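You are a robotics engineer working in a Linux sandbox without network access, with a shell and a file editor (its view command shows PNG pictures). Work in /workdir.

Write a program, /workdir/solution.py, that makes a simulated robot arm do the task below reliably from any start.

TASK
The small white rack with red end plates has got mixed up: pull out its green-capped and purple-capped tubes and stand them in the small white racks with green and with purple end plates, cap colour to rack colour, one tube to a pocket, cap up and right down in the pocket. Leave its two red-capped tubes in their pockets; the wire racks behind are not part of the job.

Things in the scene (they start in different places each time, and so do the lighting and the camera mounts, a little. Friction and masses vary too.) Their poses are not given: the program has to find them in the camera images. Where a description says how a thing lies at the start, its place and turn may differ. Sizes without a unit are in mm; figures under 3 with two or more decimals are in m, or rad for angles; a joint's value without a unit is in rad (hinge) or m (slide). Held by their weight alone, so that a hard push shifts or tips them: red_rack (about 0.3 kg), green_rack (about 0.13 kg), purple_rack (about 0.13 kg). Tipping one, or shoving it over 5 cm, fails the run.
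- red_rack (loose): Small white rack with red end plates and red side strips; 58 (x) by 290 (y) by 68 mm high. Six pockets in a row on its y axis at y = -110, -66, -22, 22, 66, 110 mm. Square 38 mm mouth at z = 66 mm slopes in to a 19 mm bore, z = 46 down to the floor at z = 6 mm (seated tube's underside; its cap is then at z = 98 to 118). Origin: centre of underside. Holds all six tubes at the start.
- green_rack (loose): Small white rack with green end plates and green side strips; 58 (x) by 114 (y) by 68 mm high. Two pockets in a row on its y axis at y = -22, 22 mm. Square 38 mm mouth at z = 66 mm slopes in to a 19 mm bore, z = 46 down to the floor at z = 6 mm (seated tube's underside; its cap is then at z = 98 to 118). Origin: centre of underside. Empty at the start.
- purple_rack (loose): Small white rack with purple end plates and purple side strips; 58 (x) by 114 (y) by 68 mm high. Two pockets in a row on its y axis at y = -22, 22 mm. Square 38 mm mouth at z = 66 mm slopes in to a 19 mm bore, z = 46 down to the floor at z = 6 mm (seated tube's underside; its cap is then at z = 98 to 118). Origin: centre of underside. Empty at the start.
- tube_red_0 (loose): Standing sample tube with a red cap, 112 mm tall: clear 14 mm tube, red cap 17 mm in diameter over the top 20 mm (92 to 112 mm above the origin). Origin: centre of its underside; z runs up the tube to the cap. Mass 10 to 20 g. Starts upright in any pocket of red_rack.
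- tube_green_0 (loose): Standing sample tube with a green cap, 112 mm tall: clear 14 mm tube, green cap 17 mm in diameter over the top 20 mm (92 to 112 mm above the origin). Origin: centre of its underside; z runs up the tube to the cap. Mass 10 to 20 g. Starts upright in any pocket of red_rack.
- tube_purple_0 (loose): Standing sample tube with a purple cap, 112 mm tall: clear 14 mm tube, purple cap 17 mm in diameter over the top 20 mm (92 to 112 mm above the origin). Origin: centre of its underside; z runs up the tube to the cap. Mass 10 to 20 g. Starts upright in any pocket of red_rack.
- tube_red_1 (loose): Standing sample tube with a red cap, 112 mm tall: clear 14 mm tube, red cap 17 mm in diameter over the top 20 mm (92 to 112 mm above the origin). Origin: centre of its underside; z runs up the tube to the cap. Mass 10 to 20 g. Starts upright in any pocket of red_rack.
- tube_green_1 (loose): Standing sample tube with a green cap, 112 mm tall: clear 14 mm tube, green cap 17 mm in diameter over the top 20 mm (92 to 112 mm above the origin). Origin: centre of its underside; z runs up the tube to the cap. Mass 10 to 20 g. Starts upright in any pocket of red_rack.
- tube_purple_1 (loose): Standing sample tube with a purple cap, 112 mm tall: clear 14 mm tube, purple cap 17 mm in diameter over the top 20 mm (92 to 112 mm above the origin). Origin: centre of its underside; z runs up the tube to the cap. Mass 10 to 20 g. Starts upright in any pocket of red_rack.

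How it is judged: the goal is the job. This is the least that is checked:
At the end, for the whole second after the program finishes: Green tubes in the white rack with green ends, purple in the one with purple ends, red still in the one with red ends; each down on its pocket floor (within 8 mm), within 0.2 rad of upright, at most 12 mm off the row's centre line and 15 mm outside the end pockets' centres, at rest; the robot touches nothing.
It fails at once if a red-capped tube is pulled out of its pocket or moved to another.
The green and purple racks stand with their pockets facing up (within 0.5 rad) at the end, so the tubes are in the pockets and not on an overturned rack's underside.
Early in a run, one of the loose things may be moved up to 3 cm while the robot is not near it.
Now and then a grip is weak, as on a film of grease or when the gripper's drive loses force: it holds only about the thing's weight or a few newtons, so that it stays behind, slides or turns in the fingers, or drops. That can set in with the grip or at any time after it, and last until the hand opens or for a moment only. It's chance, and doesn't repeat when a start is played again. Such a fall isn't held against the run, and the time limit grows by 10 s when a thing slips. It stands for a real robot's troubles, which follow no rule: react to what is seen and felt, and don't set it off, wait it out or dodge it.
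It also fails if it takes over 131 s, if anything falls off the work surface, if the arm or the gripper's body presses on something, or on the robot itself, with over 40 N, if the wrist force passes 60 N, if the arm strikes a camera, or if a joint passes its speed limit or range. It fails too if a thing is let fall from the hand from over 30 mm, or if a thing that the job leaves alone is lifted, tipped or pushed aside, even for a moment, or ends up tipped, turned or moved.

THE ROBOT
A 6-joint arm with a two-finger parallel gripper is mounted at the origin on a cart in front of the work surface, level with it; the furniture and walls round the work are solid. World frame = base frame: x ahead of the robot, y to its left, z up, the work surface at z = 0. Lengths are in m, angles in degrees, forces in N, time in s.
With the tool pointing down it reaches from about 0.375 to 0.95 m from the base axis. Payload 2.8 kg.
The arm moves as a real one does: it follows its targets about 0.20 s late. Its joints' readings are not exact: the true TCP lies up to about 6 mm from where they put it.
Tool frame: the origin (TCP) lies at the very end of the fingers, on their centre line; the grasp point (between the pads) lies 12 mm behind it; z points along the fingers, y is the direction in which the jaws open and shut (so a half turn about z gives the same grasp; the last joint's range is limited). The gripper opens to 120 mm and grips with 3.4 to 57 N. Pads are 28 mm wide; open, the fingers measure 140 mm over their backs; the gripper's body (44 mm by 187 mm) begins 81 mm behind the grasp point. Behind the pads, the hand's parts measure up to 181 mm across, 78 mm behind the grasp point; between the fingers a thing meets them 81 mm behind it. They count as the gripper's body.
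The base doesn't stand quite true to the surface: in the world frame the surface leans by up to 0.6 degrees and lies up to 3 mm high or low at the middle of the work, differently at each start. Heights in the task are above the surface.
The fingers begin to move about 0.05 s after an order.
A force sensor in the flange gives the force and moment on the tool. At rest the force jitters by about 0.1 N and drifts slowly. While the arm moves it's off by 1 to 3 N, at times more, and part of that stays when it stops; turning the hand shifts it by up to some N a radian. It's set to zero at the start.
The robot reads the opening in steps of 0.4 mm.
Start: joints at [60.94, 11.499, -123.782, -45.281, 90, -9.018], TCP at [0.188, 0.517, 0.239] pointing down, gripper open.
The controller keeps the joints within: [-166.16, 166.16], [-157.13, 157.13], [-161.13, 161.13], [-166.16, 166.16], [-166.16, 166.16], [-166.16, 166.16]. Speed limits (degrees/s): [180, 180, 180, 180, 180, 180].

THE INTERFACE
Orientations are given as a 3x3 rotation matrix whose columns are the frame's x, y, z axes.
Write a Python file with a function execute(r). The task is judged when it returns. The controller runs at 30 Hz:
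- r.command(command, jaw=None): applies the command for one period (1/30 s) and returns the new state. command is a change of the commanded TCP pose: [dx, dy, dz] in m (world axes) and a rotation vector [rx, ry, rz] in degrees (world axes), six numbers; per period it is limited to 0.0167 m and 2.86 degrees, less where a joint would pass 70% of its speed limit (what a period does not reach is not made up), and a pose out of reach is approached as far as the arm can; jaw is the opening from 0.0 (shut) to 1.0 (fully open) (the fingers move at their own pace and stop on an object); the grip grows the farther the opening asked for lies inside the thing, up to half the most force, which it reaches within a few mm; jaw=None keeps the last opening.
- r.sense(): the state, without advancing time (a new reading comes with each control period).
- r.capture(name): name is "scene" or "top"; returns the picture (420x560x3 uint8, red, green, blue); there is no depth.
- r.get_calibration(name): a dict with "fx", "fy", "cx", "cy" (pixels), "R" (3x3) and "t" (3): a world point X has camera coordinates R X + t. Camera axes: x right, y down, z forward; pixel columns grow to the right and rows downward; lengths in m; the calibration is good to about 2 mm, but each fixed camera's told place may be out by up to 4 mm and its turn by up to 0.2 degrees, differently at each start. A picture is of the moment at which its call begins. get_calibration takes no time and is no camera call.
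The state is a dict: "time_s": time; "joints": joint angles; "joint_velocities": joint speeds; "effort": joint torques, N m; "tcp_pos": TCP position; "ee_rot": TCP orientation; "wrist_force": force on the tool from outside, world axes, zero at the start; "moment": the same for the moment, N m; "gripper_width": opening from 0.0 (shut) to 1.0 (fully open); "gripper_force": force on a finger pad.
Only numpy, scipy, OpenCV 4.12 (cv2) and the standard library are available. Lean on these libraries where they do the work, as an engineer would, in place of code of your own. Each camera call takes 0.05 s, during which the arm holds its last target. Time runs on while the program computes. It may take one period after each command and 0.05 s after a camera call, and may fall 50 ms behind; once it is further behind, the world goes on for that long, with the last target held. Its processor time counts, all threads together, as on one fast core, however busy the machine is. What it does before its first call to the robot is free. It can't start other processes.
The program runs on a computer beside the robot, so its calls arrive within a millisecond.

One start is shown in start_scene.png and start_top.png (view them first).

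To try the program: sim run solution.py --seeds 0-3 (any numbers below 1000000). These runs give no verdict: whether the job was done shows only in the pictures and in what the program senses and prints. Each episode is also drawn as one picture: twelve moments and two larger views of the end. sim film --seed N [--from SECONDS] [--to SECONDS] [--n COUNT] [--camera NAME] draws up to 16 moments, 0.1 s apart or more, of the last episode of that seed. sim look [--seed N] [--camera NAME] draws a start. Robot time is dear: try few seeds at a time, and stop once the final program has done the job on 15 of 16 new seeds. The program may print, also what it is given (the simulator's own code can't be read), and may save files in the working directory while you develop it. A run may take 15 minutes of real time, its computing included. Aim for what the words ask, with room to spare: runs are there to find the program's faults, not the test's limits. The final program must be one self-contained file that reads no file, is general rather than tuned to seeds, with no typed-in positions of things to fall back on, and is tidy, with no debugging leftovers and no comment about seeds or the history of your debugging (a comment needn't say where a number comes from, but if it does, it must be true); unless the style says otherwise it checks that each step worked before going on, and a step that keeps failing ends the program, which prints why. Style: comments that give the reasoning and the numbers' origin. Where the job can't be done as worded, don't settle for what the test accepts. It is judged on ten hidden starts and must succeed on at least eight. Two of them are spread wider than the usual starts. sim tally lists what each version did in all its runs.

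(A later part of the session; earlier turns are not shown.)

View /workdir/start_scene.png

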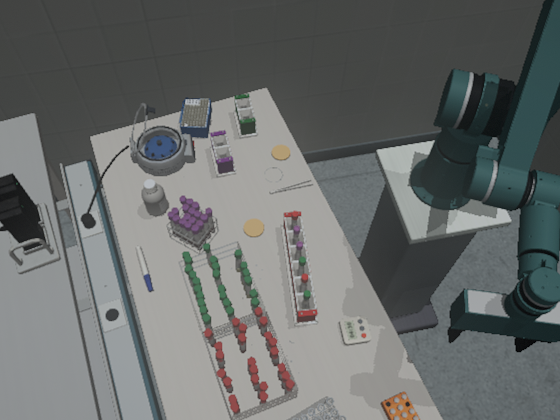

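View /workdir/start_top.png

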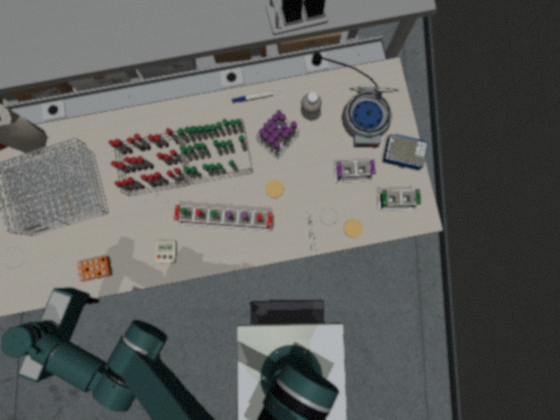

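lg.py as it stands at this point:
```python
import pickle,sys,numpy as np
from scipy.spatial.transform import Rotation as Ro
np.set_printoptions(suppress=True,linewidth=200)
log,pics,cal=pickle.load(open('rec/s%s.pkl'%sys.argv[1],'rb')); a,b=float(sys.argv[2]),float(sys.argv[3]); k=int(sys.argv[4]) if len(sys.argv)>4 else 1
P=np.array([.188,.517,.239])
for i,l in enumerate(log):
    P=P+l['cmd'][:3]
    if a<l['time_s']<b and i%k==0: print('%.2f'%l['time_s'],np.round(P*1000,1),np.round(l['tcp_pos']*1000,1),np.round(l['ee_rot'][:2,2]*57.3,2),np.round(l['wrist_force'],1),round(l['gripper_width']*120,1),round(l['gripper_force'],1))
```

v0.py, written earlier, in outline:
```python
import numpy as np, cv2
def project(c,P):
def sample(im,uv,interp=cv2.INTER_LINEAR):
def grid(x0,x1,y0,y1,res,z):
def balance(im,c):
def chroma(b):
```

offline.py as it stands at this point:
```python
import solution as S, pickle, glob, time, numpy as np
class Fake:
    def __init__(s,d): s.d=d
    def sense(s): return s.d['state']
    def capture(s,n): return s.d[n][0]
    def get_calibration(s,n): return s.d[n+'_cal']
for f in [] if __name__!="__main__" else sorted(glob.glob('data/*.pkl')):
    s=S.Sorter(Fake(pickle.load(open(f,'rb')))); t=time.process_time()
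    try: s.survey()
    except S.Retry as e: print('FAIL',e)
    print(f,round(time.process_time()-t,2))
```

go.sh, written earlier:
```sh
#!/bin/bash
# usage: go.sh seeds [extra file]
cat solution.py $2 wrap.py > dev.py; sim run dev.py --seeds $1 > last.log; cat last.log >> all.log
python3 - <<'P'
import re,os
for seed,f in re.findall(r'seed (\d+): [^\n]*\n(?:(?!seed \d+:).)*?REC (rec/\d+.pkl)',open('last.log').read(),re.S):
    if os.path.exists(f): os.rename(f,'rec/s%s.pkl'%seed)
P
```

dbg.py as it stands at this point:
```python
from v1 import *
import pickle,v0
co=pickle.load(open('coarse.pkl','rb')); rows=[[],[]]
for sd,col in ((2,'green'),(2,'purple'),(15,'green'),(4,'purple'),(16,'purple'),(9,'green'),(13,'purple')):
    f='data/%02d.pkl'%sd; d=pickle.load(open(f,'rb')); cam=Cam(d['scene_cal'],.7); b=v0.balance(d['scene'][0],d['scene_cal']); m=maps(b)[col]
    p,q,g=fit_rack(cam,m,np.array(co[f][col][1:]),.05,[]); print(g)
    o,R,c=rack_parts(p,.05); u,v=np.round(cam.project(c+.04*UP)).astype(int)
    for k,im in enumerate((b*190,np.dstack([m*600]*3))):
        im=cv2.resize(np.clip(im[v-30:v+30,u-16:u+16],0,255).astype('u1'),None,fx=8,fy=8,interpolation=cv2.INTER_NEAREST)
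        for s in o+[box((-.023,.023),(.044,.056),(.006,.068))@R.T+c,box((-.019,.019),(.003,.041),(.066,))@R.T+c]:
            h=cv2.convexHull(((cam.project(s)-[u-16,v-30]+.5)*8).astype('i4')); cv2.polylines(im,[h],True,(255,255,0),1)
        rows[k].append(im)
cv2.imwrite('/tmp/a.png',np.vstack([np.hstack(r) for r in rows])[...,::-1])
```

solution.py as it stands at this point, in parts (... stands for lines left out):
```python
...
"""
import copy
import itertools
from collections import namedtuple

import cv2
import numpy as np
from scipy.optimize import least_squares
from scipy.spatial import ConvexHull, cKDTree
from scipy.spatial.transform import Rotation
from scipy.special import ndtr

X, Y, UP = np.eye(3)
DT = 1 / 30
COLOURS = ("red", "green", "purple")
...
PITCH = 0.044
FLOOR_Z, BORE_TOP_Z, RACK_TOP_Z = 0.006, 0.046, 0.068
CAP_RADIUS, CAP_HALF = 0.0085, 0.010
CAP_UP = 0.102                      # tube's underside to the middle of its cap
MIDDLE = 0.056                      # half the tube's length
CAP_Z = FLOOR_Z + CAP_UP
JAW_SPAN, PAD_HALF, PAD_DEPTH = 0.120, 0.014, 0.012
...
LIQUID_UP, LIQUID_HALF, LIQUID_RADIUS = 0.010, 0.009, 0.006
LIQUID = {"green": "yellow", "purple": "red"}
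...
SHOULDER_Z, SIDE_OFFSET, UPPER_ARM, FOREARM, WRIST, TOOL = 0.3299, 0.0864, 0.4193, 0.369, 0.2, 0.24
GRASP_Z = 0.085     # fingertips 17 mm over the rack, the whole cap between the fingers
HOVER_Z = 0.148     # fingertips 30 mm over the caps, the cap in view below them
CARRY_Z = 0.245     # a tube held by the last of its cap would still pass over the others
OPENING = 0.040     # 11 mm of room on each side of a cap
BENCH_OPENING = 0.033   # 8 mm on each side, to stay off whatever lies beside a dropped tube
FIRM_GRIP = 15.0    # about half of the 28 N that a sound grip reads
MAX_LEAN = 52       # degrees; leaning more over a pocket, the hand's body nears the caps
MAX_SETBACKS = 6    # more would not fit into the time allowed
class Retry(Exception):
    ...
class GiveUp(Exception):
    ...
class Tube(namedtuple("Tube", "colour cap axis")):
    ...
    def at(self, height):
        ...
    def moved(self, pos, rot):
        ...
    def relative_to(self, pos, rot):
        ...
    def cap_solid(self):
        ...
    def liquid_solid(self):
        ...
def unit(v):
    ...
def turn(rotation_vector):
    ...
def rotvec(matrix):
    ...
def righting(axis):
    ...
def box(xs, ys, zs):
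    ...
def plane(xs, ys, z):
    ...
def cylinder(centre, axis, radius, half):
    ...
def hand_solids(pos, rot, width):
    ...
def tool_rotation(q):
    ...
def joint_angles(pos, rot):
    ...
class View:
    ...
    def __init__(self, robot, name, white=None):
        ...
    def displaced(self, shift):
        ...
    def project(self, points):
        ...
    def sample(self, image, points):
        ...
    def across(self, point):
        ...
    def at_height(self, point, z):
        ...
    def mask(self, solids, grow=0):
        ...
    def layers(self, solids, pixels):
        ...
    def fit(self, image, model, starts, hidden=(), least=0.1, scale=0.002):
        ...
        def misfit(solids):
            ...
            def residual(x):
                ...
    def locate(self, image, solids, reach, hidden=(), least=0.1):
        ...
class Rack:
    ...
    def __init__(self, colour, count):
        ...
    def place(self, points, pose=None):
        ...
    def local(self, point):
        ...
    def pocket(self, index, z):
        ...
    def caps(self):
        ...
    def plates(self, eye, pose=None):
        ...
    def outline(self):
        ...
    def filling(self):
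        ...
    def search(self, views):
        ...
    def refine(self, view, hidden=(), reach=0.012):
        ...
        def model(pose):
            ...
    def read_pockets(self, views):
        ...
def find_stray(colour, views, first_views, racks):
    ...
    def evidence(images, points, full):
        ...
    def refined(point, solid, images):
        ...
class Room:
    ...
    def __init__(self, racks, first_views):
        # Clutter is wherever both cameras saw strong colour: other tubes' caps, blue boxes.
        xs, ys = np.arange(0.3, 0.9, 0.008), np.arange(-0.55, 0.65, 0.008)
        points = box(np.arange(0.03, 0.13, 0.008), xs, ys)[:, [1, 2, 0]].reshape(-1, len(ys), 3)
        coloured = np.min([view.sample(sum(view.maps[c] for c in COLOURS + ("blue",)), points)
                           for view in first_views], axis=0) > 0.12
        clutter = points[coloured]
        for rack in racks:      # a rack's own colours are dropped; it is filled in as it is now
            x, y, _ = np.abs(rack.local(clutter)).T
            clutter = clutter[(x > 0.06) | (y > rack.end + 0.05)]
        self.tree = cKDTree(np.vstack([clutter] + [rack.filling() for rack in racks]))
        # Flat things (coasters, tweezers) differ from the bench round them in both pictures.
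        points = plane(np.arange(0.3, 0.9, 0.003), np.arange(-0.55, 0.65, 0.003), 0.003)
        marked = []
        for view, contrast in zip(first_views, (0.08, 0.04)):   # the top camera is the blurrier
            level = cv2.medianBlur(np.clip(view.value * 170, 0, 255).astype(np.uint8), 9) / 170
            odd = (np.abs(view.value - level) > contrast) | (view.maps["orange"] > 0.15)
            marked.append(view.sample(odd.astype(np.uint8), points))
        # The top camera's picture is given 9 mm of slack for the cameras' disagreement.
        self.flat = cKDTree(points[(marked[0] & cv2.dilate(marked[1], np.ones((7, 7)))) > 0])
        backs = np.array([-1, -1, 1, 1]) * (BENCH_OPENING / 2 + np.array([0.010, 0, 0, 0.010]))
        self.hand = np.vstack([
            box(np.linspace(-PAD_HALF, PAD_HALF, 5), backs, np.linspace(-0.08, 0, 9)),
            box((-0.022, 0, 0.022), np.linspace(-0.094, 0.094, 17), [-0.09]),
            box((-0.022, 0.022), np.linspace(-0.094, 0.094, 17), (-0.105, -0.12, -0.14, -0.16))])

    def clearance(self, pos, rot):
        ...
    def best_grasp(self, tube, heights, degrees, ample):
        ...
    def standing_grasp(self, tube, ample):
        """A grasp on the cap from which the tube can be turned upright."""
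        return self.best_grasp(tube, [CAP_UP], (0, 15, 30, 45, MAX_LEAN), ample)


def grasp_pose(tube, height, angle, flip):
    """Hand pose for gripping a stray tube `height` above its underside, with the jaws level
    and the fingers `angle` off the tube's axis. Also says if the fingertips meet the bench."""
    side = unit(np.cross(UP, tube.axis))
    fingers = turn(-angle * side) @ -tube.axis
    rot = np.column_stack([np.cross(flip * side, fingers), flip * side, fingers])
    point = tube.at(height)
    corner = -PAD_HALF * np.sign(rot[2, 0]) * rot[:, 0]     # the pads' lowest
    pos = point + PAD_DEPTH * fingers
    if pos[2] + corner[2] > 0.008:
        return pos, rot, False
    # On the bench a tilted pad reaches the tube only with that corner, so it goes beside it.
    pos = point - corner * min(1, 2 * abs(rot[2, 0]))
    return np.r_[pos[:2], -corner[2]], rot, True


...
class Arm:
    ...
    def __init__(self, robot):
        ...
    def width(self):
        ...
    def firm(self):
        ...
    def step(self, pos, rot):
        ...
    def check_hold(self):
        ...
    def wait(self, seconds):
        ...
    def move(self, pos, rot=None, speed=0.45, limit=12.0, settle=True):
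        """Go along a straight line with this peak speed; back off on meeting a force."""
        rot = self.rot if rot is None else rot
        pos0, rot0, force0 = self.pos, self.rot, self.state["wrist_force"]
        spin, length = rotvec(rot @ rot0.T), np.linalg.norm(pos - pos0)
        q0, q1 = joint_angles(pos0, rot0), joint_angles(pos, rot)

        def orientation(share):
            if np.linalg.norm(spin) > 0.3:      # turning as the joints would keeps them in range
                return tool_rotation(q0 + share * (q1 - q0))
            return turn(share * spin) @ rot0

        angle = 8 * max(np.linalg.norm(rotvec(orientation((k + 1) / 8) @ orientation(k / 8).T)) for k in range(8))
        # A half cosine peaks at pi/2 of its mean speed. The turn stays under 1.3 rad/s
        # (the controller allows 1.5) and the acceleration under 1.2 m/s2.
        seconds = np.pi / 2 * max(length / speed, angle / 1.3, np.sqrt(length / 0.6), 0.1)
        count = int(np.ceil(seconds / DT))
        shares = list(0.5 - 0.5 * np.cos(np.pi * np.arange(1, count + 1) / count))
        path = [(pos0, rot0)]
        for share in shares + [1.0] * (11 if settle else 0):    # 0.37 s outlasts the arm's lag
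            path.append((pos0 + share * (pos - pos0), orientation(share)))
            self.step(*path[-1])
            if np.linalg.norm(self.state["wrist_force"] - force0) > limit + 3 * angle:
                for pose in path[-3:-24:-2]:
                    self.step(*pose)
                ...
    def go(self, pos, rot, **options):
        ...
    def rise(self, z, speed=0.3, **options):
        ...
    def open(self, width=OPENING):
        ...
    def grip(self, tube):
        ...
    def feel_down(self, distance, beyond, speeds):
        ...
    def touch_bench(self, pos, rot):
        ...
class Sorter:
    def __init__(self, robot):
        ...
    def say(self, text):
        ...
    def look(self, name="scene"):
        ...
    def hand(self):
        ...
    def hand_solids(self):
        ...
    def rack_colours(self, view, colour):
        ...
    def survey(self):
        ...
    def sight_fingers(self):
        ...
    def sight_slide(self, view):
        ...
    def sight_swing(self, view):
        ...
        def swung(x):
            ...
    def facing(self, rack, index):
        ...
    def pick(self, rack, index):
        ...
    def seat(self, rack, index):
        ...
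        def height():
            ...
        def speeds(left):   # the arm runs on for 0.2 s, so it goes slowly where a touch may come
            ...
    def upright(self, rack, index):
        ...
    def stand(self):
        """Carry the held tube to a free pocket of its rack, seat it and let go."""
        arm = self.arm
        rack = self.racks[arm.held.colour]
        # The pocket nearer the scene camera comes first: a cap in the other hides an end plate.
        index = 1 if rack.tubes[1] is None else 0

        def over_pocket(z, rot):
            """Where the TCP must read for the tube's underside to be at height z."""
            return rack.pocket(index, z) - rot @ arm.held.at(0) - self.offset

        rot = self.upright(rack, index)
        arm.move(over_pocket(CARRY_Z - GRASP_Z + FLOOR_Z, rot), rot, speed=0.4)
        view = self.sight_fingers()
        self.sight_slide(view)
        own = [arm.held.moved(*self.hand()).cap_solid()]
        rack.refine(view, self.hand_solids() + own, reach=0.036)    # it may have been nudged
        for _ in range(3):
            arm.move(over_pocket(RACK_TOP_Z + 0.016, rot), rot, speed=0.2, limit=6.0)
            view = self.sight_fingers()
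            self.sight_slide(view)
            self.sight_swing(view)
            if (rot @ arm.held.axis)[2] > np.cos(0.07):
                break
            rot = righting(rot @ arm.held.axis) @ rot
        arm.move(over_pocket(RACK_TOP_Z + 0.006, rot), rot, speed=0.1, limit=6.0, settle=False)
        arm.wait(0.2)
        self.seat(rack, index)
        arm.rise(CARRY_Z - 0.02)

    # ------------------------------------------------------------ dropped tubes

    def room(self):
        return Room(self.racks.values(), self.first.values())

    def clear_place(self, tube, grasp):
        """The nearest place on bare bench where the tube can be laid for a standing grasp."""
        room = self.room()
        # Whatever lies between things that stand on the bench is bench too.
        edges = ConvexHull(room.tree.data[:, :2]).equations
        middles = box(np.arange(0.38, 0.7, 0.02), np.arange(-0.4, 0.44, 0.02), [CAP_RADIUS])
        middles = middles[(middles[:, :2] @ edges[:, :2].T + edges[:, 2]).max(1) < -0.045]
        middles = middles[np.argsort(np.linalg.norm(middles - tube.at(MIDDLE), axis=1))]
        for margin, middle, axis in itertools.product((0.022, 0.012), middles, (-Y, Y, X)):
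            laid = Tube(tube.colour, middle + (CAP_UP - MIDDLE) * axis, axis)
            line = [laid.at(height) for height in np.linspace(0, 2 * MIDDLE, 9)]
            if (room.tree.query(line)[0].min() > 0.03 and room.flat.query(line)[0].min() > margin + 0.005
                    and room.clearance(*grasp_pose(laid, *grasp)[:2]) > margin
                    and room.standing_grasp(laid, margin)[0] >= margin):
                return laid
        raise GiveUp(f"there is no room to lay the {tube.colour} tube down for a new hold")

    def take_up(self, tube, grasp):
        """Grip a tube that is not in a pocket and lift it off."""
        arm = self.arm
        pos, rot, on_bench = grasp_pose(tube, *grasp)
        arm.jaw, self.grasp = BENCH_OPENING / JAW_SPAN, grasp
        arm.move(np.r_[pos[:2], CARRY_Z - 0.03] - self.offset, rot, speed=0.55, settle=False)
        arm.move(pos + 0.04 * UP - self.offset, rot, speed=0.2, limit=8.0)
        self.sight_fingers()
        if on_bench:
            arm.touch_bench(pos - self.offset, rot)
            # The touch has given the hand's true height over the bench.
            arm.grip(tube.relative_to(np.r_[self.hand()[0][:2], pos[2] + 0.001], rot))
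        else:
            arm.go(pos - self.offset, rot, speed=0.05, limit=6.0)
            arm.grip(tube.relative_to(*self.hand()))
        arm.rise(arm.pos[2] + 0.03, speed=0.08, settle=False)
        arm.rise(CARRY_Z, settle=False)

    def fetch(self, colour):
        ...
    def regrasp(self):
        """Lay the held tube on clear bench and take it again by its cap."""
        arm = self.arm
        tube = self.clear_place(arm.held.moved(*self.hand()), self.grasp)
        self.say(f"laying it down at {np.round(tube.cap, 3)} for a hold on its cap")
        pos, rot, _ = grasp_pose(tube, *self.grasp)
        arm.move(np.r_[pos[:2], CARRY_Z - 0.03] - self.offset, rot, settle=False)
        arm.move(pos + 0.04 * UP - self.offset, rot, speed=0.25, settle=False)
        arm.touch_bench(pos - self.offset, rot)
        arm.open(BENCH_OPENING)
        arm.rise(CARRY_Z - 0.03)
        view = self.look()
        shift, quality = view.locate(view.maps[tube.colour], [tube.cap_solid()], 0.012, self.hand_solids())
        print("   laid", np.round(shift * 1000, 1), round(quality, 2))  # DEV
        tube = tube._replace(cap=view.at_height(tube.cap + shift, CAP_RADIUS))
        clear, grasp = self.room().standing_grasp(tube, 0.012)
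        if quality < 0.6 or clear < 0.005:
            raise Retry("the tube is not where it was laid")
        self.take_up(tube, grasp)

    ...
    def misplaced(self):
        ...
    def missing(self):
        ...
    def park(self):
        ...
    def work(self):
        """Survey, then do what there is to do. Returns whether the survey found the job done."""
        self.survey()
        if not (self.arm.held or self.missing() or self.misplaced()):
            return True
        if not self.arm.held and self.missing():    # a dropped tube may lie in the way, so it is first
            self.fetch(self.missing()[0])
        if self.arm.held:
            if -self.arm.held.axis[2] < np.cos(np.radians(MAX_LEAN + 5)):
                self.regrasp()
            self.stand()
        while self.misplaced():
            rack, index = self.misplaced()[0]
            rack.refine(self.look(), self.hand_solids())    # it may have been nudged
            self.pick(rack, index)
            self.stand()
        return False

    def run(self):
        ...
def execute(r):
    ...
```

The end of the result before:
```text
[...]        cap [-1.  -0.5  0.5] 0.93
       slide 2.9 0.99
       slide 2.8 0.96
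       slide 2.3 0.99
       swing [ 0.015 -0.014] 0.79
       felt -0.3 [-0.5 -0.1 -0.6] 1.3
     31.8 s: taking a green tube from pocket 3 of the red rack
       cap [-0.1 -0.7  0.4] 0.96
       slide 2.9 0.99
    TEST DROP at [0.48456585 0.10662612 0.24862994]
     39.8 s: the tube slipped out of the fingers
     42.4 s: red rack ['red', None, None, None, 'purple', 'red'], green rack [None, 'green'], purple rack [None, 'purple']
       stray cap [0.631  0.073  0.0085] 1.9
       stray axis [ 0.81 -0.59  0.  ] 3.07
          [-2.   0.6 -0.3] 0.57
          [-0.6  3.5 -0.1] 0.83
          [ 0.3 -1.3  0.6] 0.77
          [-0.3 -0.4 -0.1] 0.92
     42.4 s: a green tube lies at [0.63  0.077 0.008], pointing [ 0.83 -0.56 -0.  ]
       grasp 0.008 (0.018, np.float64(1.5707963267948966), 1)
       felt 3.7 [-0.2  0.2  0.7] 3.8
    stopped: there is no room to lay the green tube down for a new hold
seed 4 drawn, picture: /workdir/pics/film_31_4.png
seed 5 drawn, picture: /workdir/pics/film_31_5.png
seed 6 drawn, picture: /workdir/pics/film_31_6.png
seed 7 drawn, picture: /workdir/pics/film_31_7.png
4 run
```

```bash
cd /workdir; python3 lg.py 6 34.5 38 3; python3 - <<'E'
import pickle,numpy as np,cv2
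from v0 import project
R=[]
for n0 in('scene','top'):
  T=[]
  for sd,c,t in ((5,[.64,-.29,0],13.9),(6,[.68,-.03,0],53.4),(7,[.6,.08,0],43.3)):
    log,pics,cal=pickle.load(open('rec/s%d.pkl'%sd,'rb')); p=[p for n,s,p in pics if n==n0 and s['time_s']<t][-1]
    u,v=np.round(project(cal[n0],np.array(c))); T.append(cv2.resize(cv2.getRectSubPix(p,(111,91),(u,v)),None,fx=5,fy=5,interpolation=cv2.INTER_CUBIC))
  R.append(np.hstack(T))
cv2.imwrite('/tmp/a.png',np.vstack(R)[...,::-1])
E
cp rec/s5.pkl d5.pkl; cp rec/s6.pkl d6.pkl; cp rec/s7.pkl d7.pkl
```

View /tmp/a.png

```text
34.51 [476.2 245.   94.3] [472.4 250.7 108.2] [-0.09 -0.04] [-0.3 -0.3  0.1] 40.0 0.0
34.61 [476.2 245.   88.5] [472.3 250.7 100.8] [-0.11 -0.04] [-0.1  0.7  0.1] 40.0 0.0
34.71 [476.2 245.   84.4] [472.2 250.7  94.1] [-0.13 -0.04] [-0.9  0.7  0.8] 40.0 0.0
34.81 [476.2 245.   82.5] [472.2 250.6  88.7] [-0.13 -0.04] [-1.5 -0.1  0.3] 40.0 0.0
34.91 [476.2 245.   82.3] [472.2 250.6  85. ] [-0.13 -0.04] [-0.1  0.2  0.4] 40.0 0.0
35.01 [476.2 245.   82.3] [472.2 250.7  83.4] [-0.11 -0.03] [-0.8 -0.5  0.8] 40.0 0.0
35.11 [476.2 245.   82.3] [472.4 250.8  83. ] [-0.06 -0.01] [-0.5  0.1  0.7] 40.0 0.0
35.21 [476.2 245.   82.3] [472.5 250.8  82.9] [-0.05 -0.01] [-0.6  0.3  0.7] 40.0 0.0
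35.31 [476.2 245.   82.3] [472.5 250.8  82.8] [-0.05 -0.01] [-0.8  0.4  0.8] 33.6 0.0
35.41 [476.2 245.   82.3] [472.5 250.8  82.8] [-0.06 -0.01] [-0.8  0.3  0.5] 16.1 28.5
35.51 [476.2 245.   82.3] [472.5 250.8  82.7] [-0.05 -0.01] [-0.6  0.5  0.9] 16.1 28.5
35.61 [476.2 245.   82.3] [472.5 250.8  82.7] [-0.05 -0.01] [-0.6  0.5  1. ] 16.1 28.5
35.71 [476.2 245.   82.4] [472.5 250.8  82.7] [-0.05 -0.01] [-0.6  0.4  1. ] 16.1 28.5
35.81 [476.2 245.   83.6] [472.5 250.8  82.8] [-0.05 -0.01] [-0.8  0.4  1.3] 16.1 28.5
35.91 [476.2 245.   86.3] [472.5 250.8  82.7] [-0.05 -0.01] [-0.7  0.3  1.1] 16.1 28.5
36.01 [476.2 245.   90.1] [472.4 250.7  82.7] [-0.06 -0.01] [0.  0.9 0.3] 16.1 28.5
36.11 [476.2 245.   95. ] [471.2 250.4  84.5] [-0.25 -0.07] [-1.   0.5  0.6] 16.1 28.5
36.21 [476.2 245.  100.5] [471.6 250.5  89.5] [-0.18 -0.05] [-0.2  0.4  0.6] 16.1 28.5
36.31 [476.2 245.  106.3] [471.6 250.4  95. ] [-0.15 -0.04] [-1.3 -0.1 -0.3] 16.1 28.5
36.41 [476.2 245.  112.1] [471.4 250.4 100.7] [-0.16 -0.04] [-0.2  0.2 -0.9] 16.1 28.5
36.51 [476.2 245.  117.4] [471.  250.3 106.4] [-0.19 -0.05] [-0.2  1.   0.1] 16.1 28.5
36.61 [476.2 245.  121.9] [470.4 250.  111.6] [-0.25 -0.07] [-0.8 -0.2 -0.3] 16.1 28.5
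36.71 [476.2 245.  125.4] [470.  249.8 116.5] [-0.28 -0.1 ] [0.3 0.4 0.1] 16.1 28.5
36.81 [476.2 245.  127.6] [470.7 250.2 121.2] [-0.21 -0.06] [-1.1 -0.5 -0.1] 16.1 28.5
36.91 [476.2 245.  128.3] [471.4 250.4 124.9] [-0.14 -0.04] [-1.3  0.3 -0.2] 16.4 13.8
37.01 [476.2 245.  133.3] [471.7 250.5 127. ] [-0.12 -0.03] [-0.3 -0.1  0.4] 16.8 9.2
37.11 [476.2 245.  143.3] [471.2 250.3 129. ] [-0.26 -0.08] [-1.3 -0.1 -0.9] 16.8 9.2
37.21 [476.2 245.  148.3] [471.5 250.4 135.6] [-0.22 -0.06] [-0.4  0.8 -0.7] 16.8 9.2
37.31 [476.2 245.  148.3] [472.8 250.9 143.9] [0.04 0.02] [-0.7 -0.2  0. ] 16.8 9.2
37.41 [476.2 245.  148.3] [472.8 250.9 147.4] [0.04 0.02] [-0.9 -0.3 -0.2] 16.8 9.2
37.51 [476.2 245.  148.3] [472.2 250.7 148. ] [-0.07 -0.01] [-1.1 -0.4  0.4] 16.8 9.2
37.61 [476.2 245.  148.3] [472.1 250.6 148.1] [-0.11 -0.03] [-1.2  0.1  0.2] 16.8 9.2
37.71 [476.2 245.  148.3] [472.1 250.6 148.2] [-0.12 -0.03] [-1.2 -0.   0.3] 16.8 9.2
37.81 [476.2 245.  145.5] [472.2 250.7 148.3] [-0.11 -0.03] [-1.  -0.2 -0.3] 16.8 9.2
37.91 [476.2 245.  142.7] [472.1 250.7 148.2] [-0.12 -0.03] [-0.8 -0.  -0.4] 16.8 9.2
```

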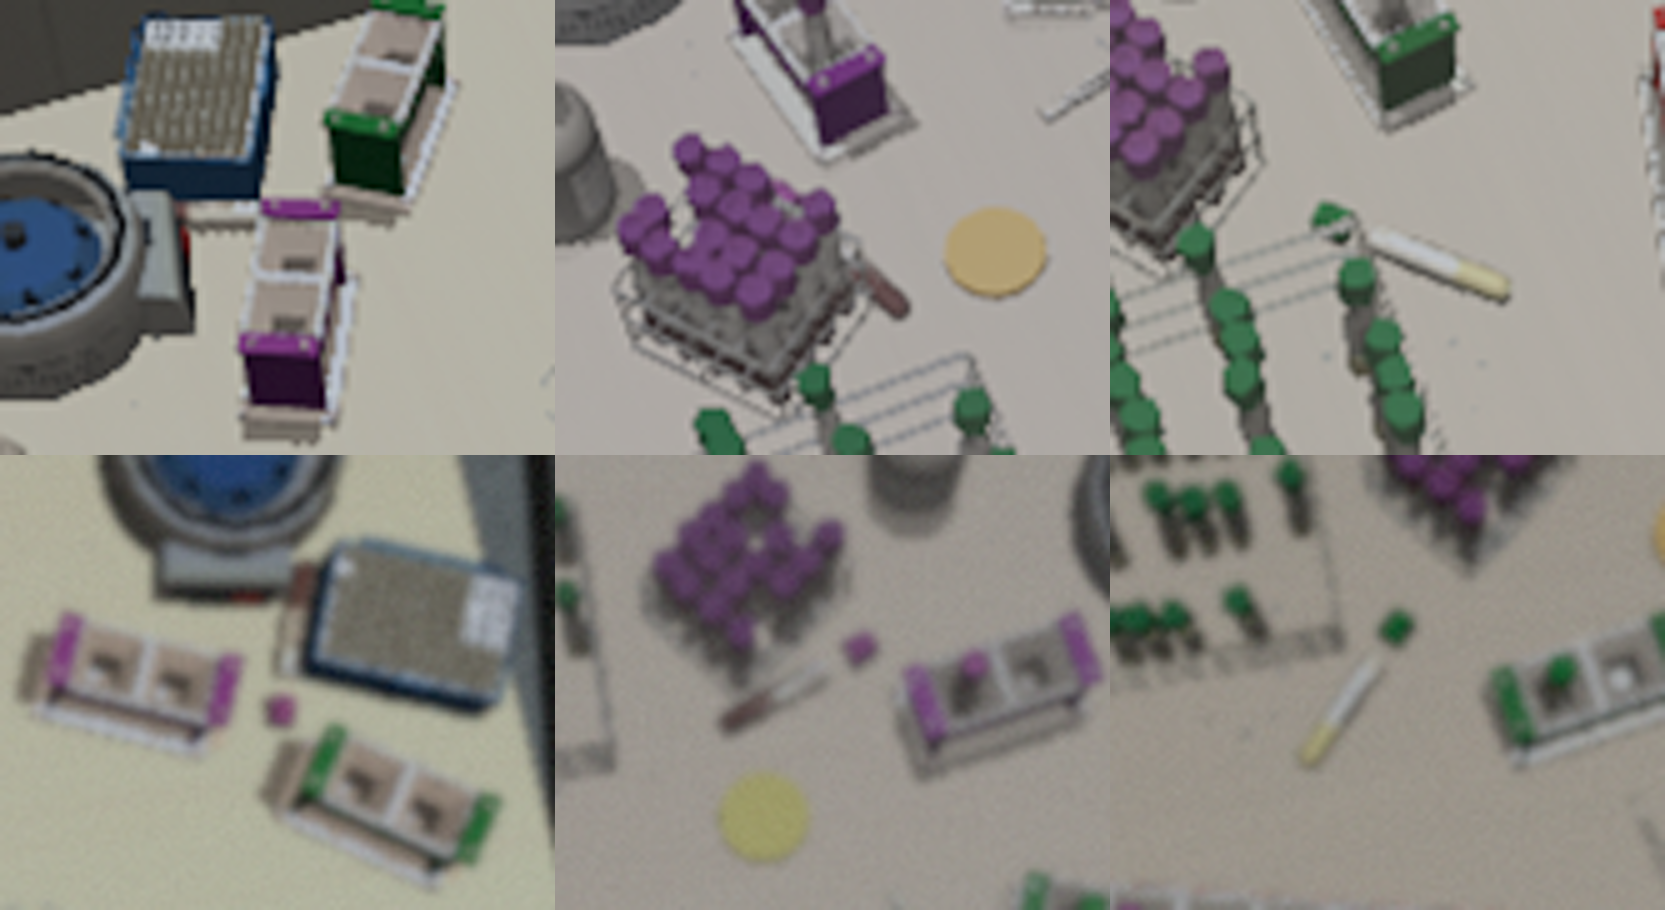

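```bash
cd /workdir; python3 - <<'E'
s=open('solution.py').read()
def rep(a,b):
    global s
    assert s.count(a)==1,(s.count(a),a); s=s.replace(a,b)
def between(a,b,new):
    global s
    i=s.index(a); j=s.index(b,i); s=s[:i]+new+s[j:]
rep("        backs = np.array(","""        # The bench is convex: its edges enclose the largest patch of its own shade.
        plain = np.all([view.sample(np.abs(view.value - 1) + view.maps["blue"], points) < 0.1
                        for view in first_views], axis=0)
        patches, _ = label(binary_opening(plain, np.ones((7, 7))))
        bench = patches == 1 + np.bincount(patches.ravel())[1:].argmax()
        self.edges = ConvexHull(points[bench][:, :2]).equations
        backs = np.array(""")
rep("from scipy.optimize","from scipy.ndimage import binary_opening, label\nfrom scipy.optimize")
between("    def clear_place","    def take_up","")
rep("self.clear_place(","self.room().clear_place(")
rep("""(0, 15, 30, 45, MAX_LEAN), ample)
""",'''(0, 15, 30, 45, MAX_LEAN), ample)

    def clear_place(self, tube, grasp):
        """The nearest place on bare bench where a tube held so can be laid for a standing grasp."""
        middles = box(np.arange(0.4, 0.7, 0.02), np.arange(-0.4, 0.5, 0.02), [CAP_RADIUS])
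        middles = middles[np.argsort(np.linalg.norm(middles - tube.at(MIDDLE), axis=1))]
        # Pointing outward or sideways, the cap has the leaning hand on a side the arm can reach.
        axes = np.array([turn(yaw * UP) @ X for yaw in np.radians([-90, 90, -60, 60, -30, 30, 0, -120, 120])])
        lines = middles[:, None, None] + axes[:, None] * np.linspace(-MIDDLE, MIDDLE, 7)[:, None]
        inside = -(lines[..., :2] @ self.edges[:, :2].T + self.edges[:, 2]).max((2, 3))
        free = np.minimum(*[tree.query(lines, distance_upper_bound=0.04)[0].min(2) for tree in (self.tree, self.flat)])
        for margin in (0.016, 0.009):
            for i, j in np.argwhere((inside > 0.03) & (free > margin + 0.012)):
                laid = Tube(tube.colour, middles[i] + (CAP_UP - MIDDLE) * axes[j], axes[j])
                if (self.clearance(*grasp_pose(laid, *grasp)[:2]) > margin
                        and self.standing_grasp(laid, margin)[0] >= margin):
                    return laid
        raise GiveUp(f"there is no room to lay the {tube.colour} tube down for a new hold")
''')
rep("""            self.fetch(self.missing()[0])
""","""            try:
                self.fetch(self.missing()[0])
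            except GiveUp:
                if not self.misplaced():    # otherwise the other tubes may yet make room
                    raise
""")
rep("rot), rot, speed=0.4)","rot), rot, speed=0.32)")
open('solution.py','w').write(s)
E
python3 - <<'E' | grep ROOM
import solution as S,pickle,numpy as np,cv2,time
from offline import Fake
T=[]
for k in range(18):
    s=S.Sorter(Fake(pickle.load(open('data/%02d.pkl'%k,'rb')))); s.survey(); o=[]; r=s.room(); v=s.first['top']; im=s.robot.d['top'][0].copy()
    P=S.box(np.arange(.25,.95,.002),np.arange(-.6,.7,.002),[0]); d=(P[:,:2]@r.edges[:,:2].T+r.edges[:,2]).max(1)
    for u in v.project(P[abs(d)<.001]).astype(int): im[u[1],u[0]]=(255,255,0)
    for g in ((.056,np.pi/2,1),(.018,np.pi/2,-1),(.075,2.09,1)):
        t1=time.process_time()
        try:
            t=r.clear_place(S.Tube('green',np.array([.5,-.1,0]),S.X),g); o+=[t.at(.056)[:2].round(2),round(time.process_time()-t1,1)]
            cv2.line(im,*[tuple(v.project(t.at(h)).astype(int).tolist()) for h in(0,.112)],(0,0,255),2)
        except Exception as e: o+=['NONE',round(time.process_time()-t1,1)]
    print('ROOM',k,*o); T.append(im[50:330,60:480])
cv2.imwrite('/tmp/a.png',np.vstack([np.hstack(T[i:i+4]) for i in range(0,16,4)])[...,::-1])
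E
```

View /tmp/a.png

```text
ROOM 0 [ 0.52 -0.2 ] 0.3 [ 0.54 -0.1 ] 0.0 [ 0.52 -0.2 ] 0.1
ROOM 1 [0.44 0.04] 0.2 [0.44 0.04] 0.2 [0.44 0.04] 0.0
ROOM 2 [ 0.54 -0.1 ] 0.2 [0.4  0.32] 0.3 [0.46 0.36] 0.1
ROOM 3 [ 0.46 -0.22] 0.5 [ 0.48 -0.22] 0.2 [ 0.48 -0.2 ] 0.1
ROOM 4 [ 0.46 -0.02] 0.3 [ 0.46 -0.04] 0.1 [ 0.46 -0.02] 0.0
ROOM 5 [ 0.46 -0.04] 0.2 [ 0.48 -0.04] 0.2 [ 0.46 -0.02] 0.1
ROOM 6 [ 0.48 -0.04] 0.2 [ 0.48 -0.04] 0.2 [ 0.46 -0.02] 0.0
ROOM 7 [ 0.44 -0.3 ] 0.3 [ 0.44 -0.3 ] 0.1 [0.46 0.42] 0.2
ROOM 8 [ 0.46 -0.04] 0.2 [ 0.46 -0.04] 0.1 [ 0.44 -0.02] 0.0
ROOM 9 [0.44 0.02] 0.2 [0.46 0.02] 0.1 [0.44 0.02] 0.0
ROOM 10 [0.42 0.24] 0.4 [0.4  0.24] 0.3 [0.42 0.28] 0.2
ROOM 11 [0.42 0.22] 0.2 [ 0.46 -0.34] 0.1 [0.42 0.24] 0.1
ROOM 12 [ 0.54 -0.1 ] 0.2 [ 0.52 -0.14] 0.1 [0.4  0.02] 0.1
ROOM 13 [ 0.5  -0.36] 0.3 [0.46 0.38] 0.3 [ 0.56 -0.18] 0.0
ROOM 14 [ 0.46 -0.24] 0.3 [0.44 0.02] 0.1 [0.42 0.04] 0.1
ROOM 15 [ 0.54 -0.12] 0.2 [ 0.5  -0.16] 0.0 [ 0.5  -0.16] 0.0
ROOM 16 [0.46 0.  ] 0.2 [0.46 0.  ] 0.1 [0.44 0.46] 0.2
ROOM 17 [0.4  0.02] 0.2 [0.46 0.  ] 0.2 [0.46 0.44] 0.1
```

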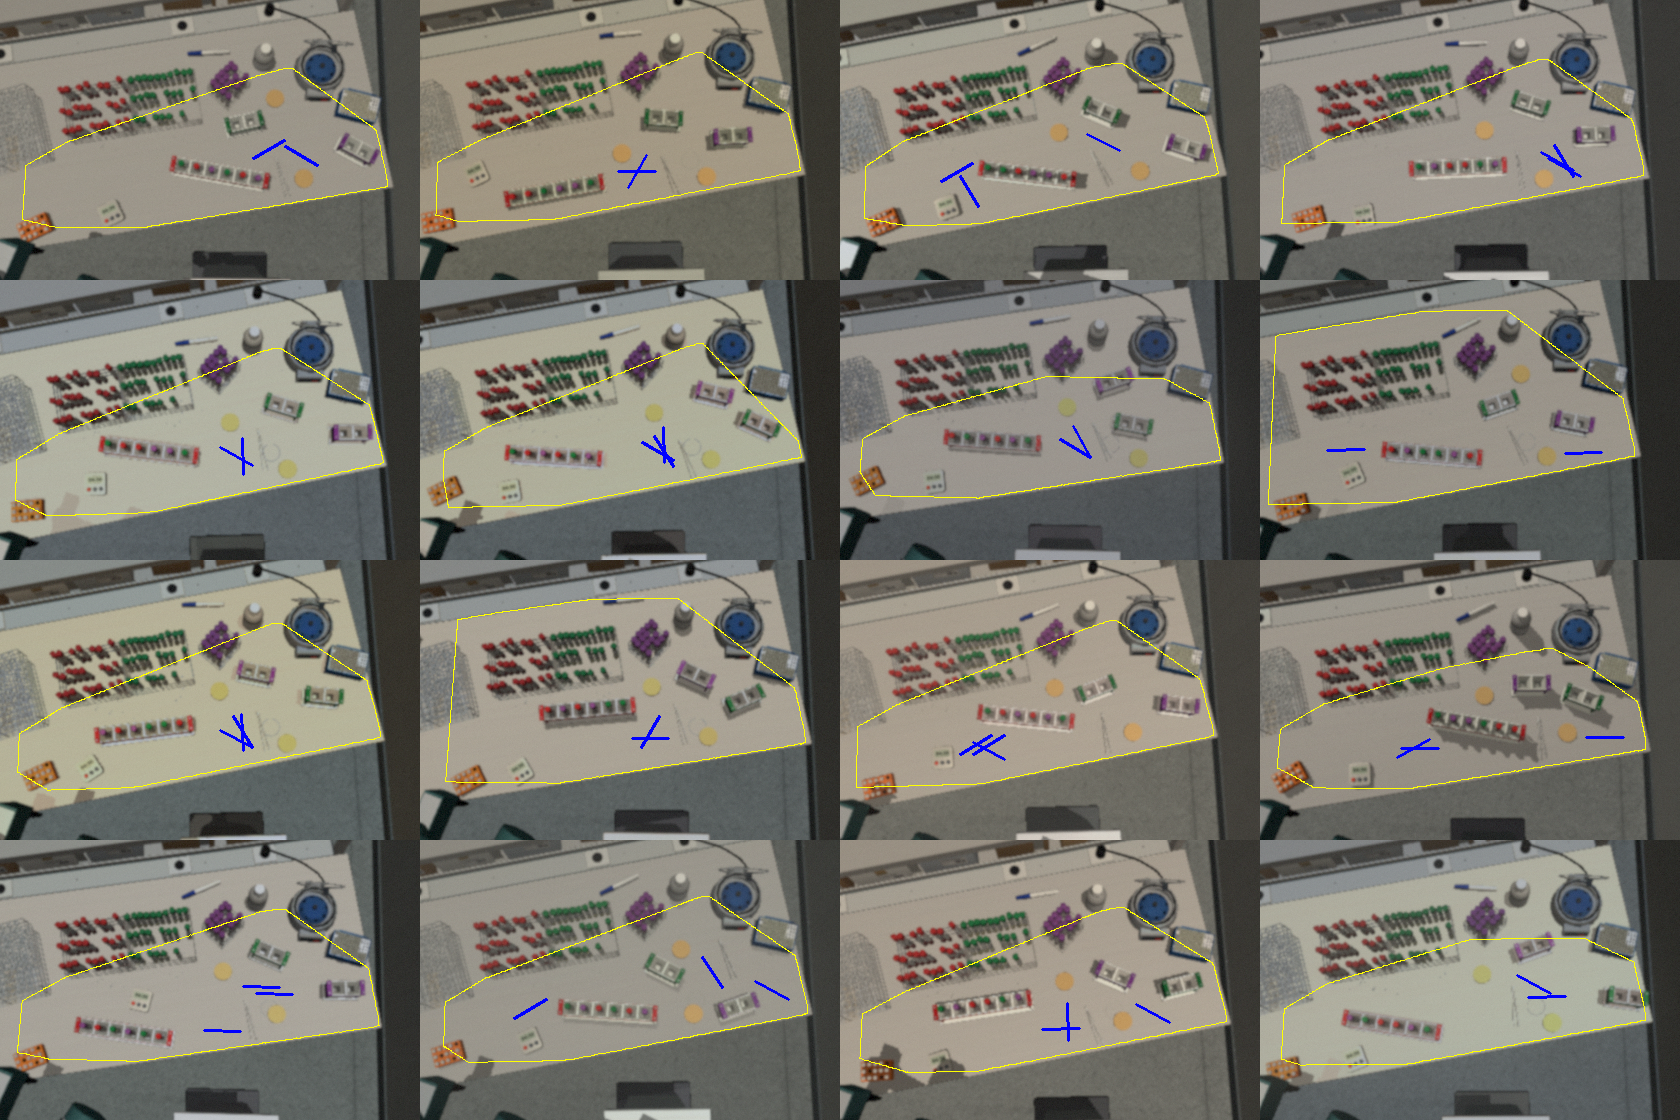

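```bash
cd /workdir; python3 - <<'E'
s=open('solution.py').read()
def between(a,b,new):
    global s
    i=s.index(a); j=s.index(b,i); s=s[:i]+new+s[j:]
between("        def orientation(share):","            self.step(*path[-1])",'''        def pose(share):
            if np.linalg.norm(spin) > 0.3:      # turning as the joints would keeps them in range
                return pos0 + share * (pos - pos0), tool_rotation(q0 + share * (q1 - q0))
            return pos0 + share * (pos - pos0), turn(share * spin) @ rot0

        samples = [pose(k / 8) for k in range(9)]
        angle = 8 * max(np.linalg.norm(rotvec(b[1] @ a[1].T)) for a, b in zip(samples, samples[1:]))
        sweep = 8 * np.abs(np.diff(np.unwrap([joint_angles(*p) for p in samples], axis=0), axis=0)).max()
        # A half cosine peaks at pi/2 of its mean speed. The hand turns at under 1.3 rad/s and
        # the joints at under 1.8 (the controller allows 1.5 and 2.2); acceleration is 1.2 m/s2.
        seconds = np.pi / 2 * max(length / speed, angle / 1.3, sweep / 1.8, np.sqrt(length / 0.6), 0.1)
        count = int(np.ceil(seconds / DT))
        shares = list(0.5 - 0.5 * np.cos(np.pi * np.arange(1, count + 1) / count))
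        path = [(pos0, rot0)]
        for share in shares + [1.0] * (11 if settle else 0):    # 0.37 s outlasts the arm's lag
            path.append(pose(share))
''')
s=s.replace("""            if np.linalg.norm(self.state["wrist_force"] - force0) > limit + 3 * angle:
                for pose in path[-3:-24:-2]:
                    self.step(*pose)""","""            # Turning the hand shifts the force reading by some N a radian.
            if np.linalg.norm(self.state["wrist_force"] - force0) > limit + 3 * angle:
                for earlier in path[-3:-24:-2]:
                    self.step(*earlier)""")
open('solution.py','w').write(s)
E
./go.sh 100-107; grep -E "^seed|peaks|felt|stopped|slip|weak|not |met |four|Trace|Error" last.log; grep -E "slide|swing|fingers \[|cap \[" last.log | awk '{print $1,$NF}' | sort | awk '{n[$1]++; if(n[$1]<8) a[$1]=a[$1]" "$2} END{for(k in a)print k,a[k]}'; grep slide last.log | awk '{print $2}' | sort -n | tr '\n' ' '; grep swing last.log | tr -d '[]' | awk '{print $2}' | sort -n | tr '\n' ' '
```

```text
seed 100: ran (70.12 s, 2.48 s of it while the program computed)
  peaks (forces smoothed over 0.04 s; joint_speed as a share of its limit): {'wrist_N': 9.76, 'joint_speed': 0.52}
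       felt 2.5 [-0.   0.2  0.3] 2.6
       felt 1.6 [ 0.1 -0.7 -0.7] 2.4
       felt 2.4 [-0.4  0.  -0.8] 3.1
       felt 3.5 [-0.9  0.3 -0.8] 6.6
     68.3 s: all four tubes stand in the racks of their colour
seed 101: ran (72.71 s, 2.58 s of it while the program computed)
  peaks (forces smoothed over 0.04 s; joint_speed as a share of its limit): {'wrist_N': 9.57, 'joint_speed': 0.48}
       felt 2.6 [ 0.3  0.1 -0.6] 3.8
       felt 5.9 [0.4 0.2 0.3] 6.0
    the grip feels weak: taking a new hold
       felt 5.6 [-0.5  1.2 -0.9] 6.0
       felt 5.4 [-0.1 -0.1  1.9] 5.4
     70.9 s: all four tubes stand in the racks of their colour
seed 102: ran (72.98 s, 2.51 s of it while the program computed)
  peaks (forces smoothed over 0.04 s; joint_speed as a share of its limit): {'wrist_N': 9.83, 'joint_speed': 0.45}
    the grip feels weak: taking a new hold
       felt -2.3 [ 0.2 -0.3 -0.7] -0.7
       felt -1.6 [ 0.2 -0.5  1.5] -1.6
       felt -2.0 [-0.4 -0.1 -0.5] -1.1
       felt -2.1 [ 0.2  0.5 -0.8] -1.0
     71.2 s: all four tubes stand in the racks of their colour
seed 103: ran (68.92 s, 2.52 s of it while the program computed)
  peaks (forces smoothed over 0.04 s; joint_speed as a share of its limit): {'wrist_N': 9.07, 'joint_speed': 0.48}
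       felt -0.0 [-0.2  1.  -0.8] 0.0
       felt 0.7 [ 0.3 -0.6  1.4] 0.7
       felt 1.9 [-0.6  0.1 -0.1] 4.9
       felt 2.2 [-0.  -0.2 -0.1] 2.2
     67.1 s: all four tubes stand in the racks of their colour
seed 104: ran (67.86 s, 2.59 s of it while the program computed)
  peaks (forces smoothed over 0.04 s; joint_speed as a share of its limit): {'wrist_N': 9.59, 'joint_speed': 0.43}
       felt 1.9 [ 0.  -0.9 -0.7] 3.0
       felt -5.7 [ 0.3  0.3 -0.1] -3.7
       felt 0.4 [-0.6 -1.1 -0.7] 0.5
       felt -1.2 [-0.6 -0.  -0.4] -1.2
     66.1 s: all four tubes stand in the racks of their colour
seed 105: ran (75.88 s, 2.53 s of it while the program computed)
  peaks (forces smoothed over 0.04 s; joint_speed as a share of its limit): {'wrist_N': 10.68, 'joint_speed': 0.53}
       felt -0.0 [-0.7 -0.1 -0.6] 2.0
       felt 3.6 [-0.2  0.   1.1] 3.7
     36.9 s: the grip is weak or the tube has slid: putting it back for a new hold
       felt 5.3 [ 0.4 -0.6  0.6] 6.9
       felt 2.8 [-0.5  0.   0.3] 4.8
       felt 4.8 [-0.1 -0.2  0.2] 4.9
     74.1 s: all four tubes stand in the racks of their colour
seed 106: ran (70.52 s, 2.55 s of it while the program computed)
  peaks (forces smoothed over 0.04 s; joint_speed as a share of its limit): {'wrist_N': 9.34, 'joint_speed': 0.41}
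       felt 0.1 [-0.8 -0.3  0.4] 0.2
       felt -0.1 [0.1 0.1 1.9] -0.1
       felt -1.1 [-1.  -0.5  0.9] -1.0
       felt -0.6 [ 0.   0.7 -0.4] 2.0
     68.7 s: all four tubes stand in the racks of their colour
seed 107: ran (71.78 s, 2.49 s of it while the program computed)
  peaks (forces smoothed over 0.04 s; joint_speed as a share of its limit): {'wrist_N': 8.41, 'joint_speed': 0.49}
    the grip feels weak: taking a new hold
       felt 2.9 [-0.1  0.2  0.4] 3.0
       felt 1.1 [ 0.1 -0.1 -0.8] 1.9
       felt 1.4 [0.  0.  0.1] 1.5
       felt 2.8 [-0.1 -0.7  2.3] 2.8
     70.0 s: all four tubes stand in the racks of their colour
seed 100 drawn, picture: /workdir/pics/film_39_100.png
seed 101 drawn, picture: /workdir/pics/film_39_101.png
seed 102 drawn, picture: /workdir/pics/film_39_102.png
seed 103 drawn, picture: /workdir/pics/film_39_103.png
seed 104 drawn, picture: /workdir/pics/film_39_104.png
seed 105 drawn, picture: /workdir/pics/film_39_105.png
seed 106 drawn, picture: /workdir/pics/film_39_106.png
seed 107 drawn, picture: /workdir/pics/film_39_107.png
swing  0.0 0.0 0.0 0.0 0.53 0.55 0.64
cap  0.89 0.91 0.91 0.91 0.92 0.93 0.93
slide  0.89 0.89 0.9 0.9 0.9 0.9 0.9
fingers  0.74 0.75 0.76 0.76 0.77 0.81 0.82
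-11.1 -5.6 -5.5 -5.0 -4.1 -4.0 -3.1 -3.1 -3.0 -2.9 -2.7 -2.6 -2.5 -2.5 -1.8 -1.8 -1.7 -1.5 -1.5 -1.4 -1.2 -1.2 -1.1 -1.0 -0.7 -0.7 -0.7 -0.7 -0.7 -0.5 -0.4 -0.3 -0.3 -0.3 -0.2 -0.2 -0.1 -0.1 -0.0 0.1 0.1 0.1 0.2 0.2 0.2 0.2 0.3 0.4 0.4 0.5 0.6 0.7 0.8 0.8 0.9 0.9 1.0 1.0 1.1 1.2 1.2 1.4 1.7 1.7 1.7 1.8 1.8 1.8 1.9 1.9 2.0 2.1 2.2 2.4 2.6 2.7 2.7 2.7 2.8 2.9 2.9 3.1 3.2 3.2 3.3 3.4 3.5 3.6 3.8 3.8 4.1 4.2 4.2 4.2 4.6 5.4 5.5 -0.07 -0.046 -0.037 -0.031 -0.031 -0.03 -0.03 -0.03 -0.027 -0.025 -0.021 -0.017 -0.016 -0.016 -0.011 -0.011 -0.011 -0.005 -0.001 -0. 0. 0.001 0.001 0.002 0.008 0.01 0.015 0.019 0.024 0.031 0.04 0.04 0.04
```

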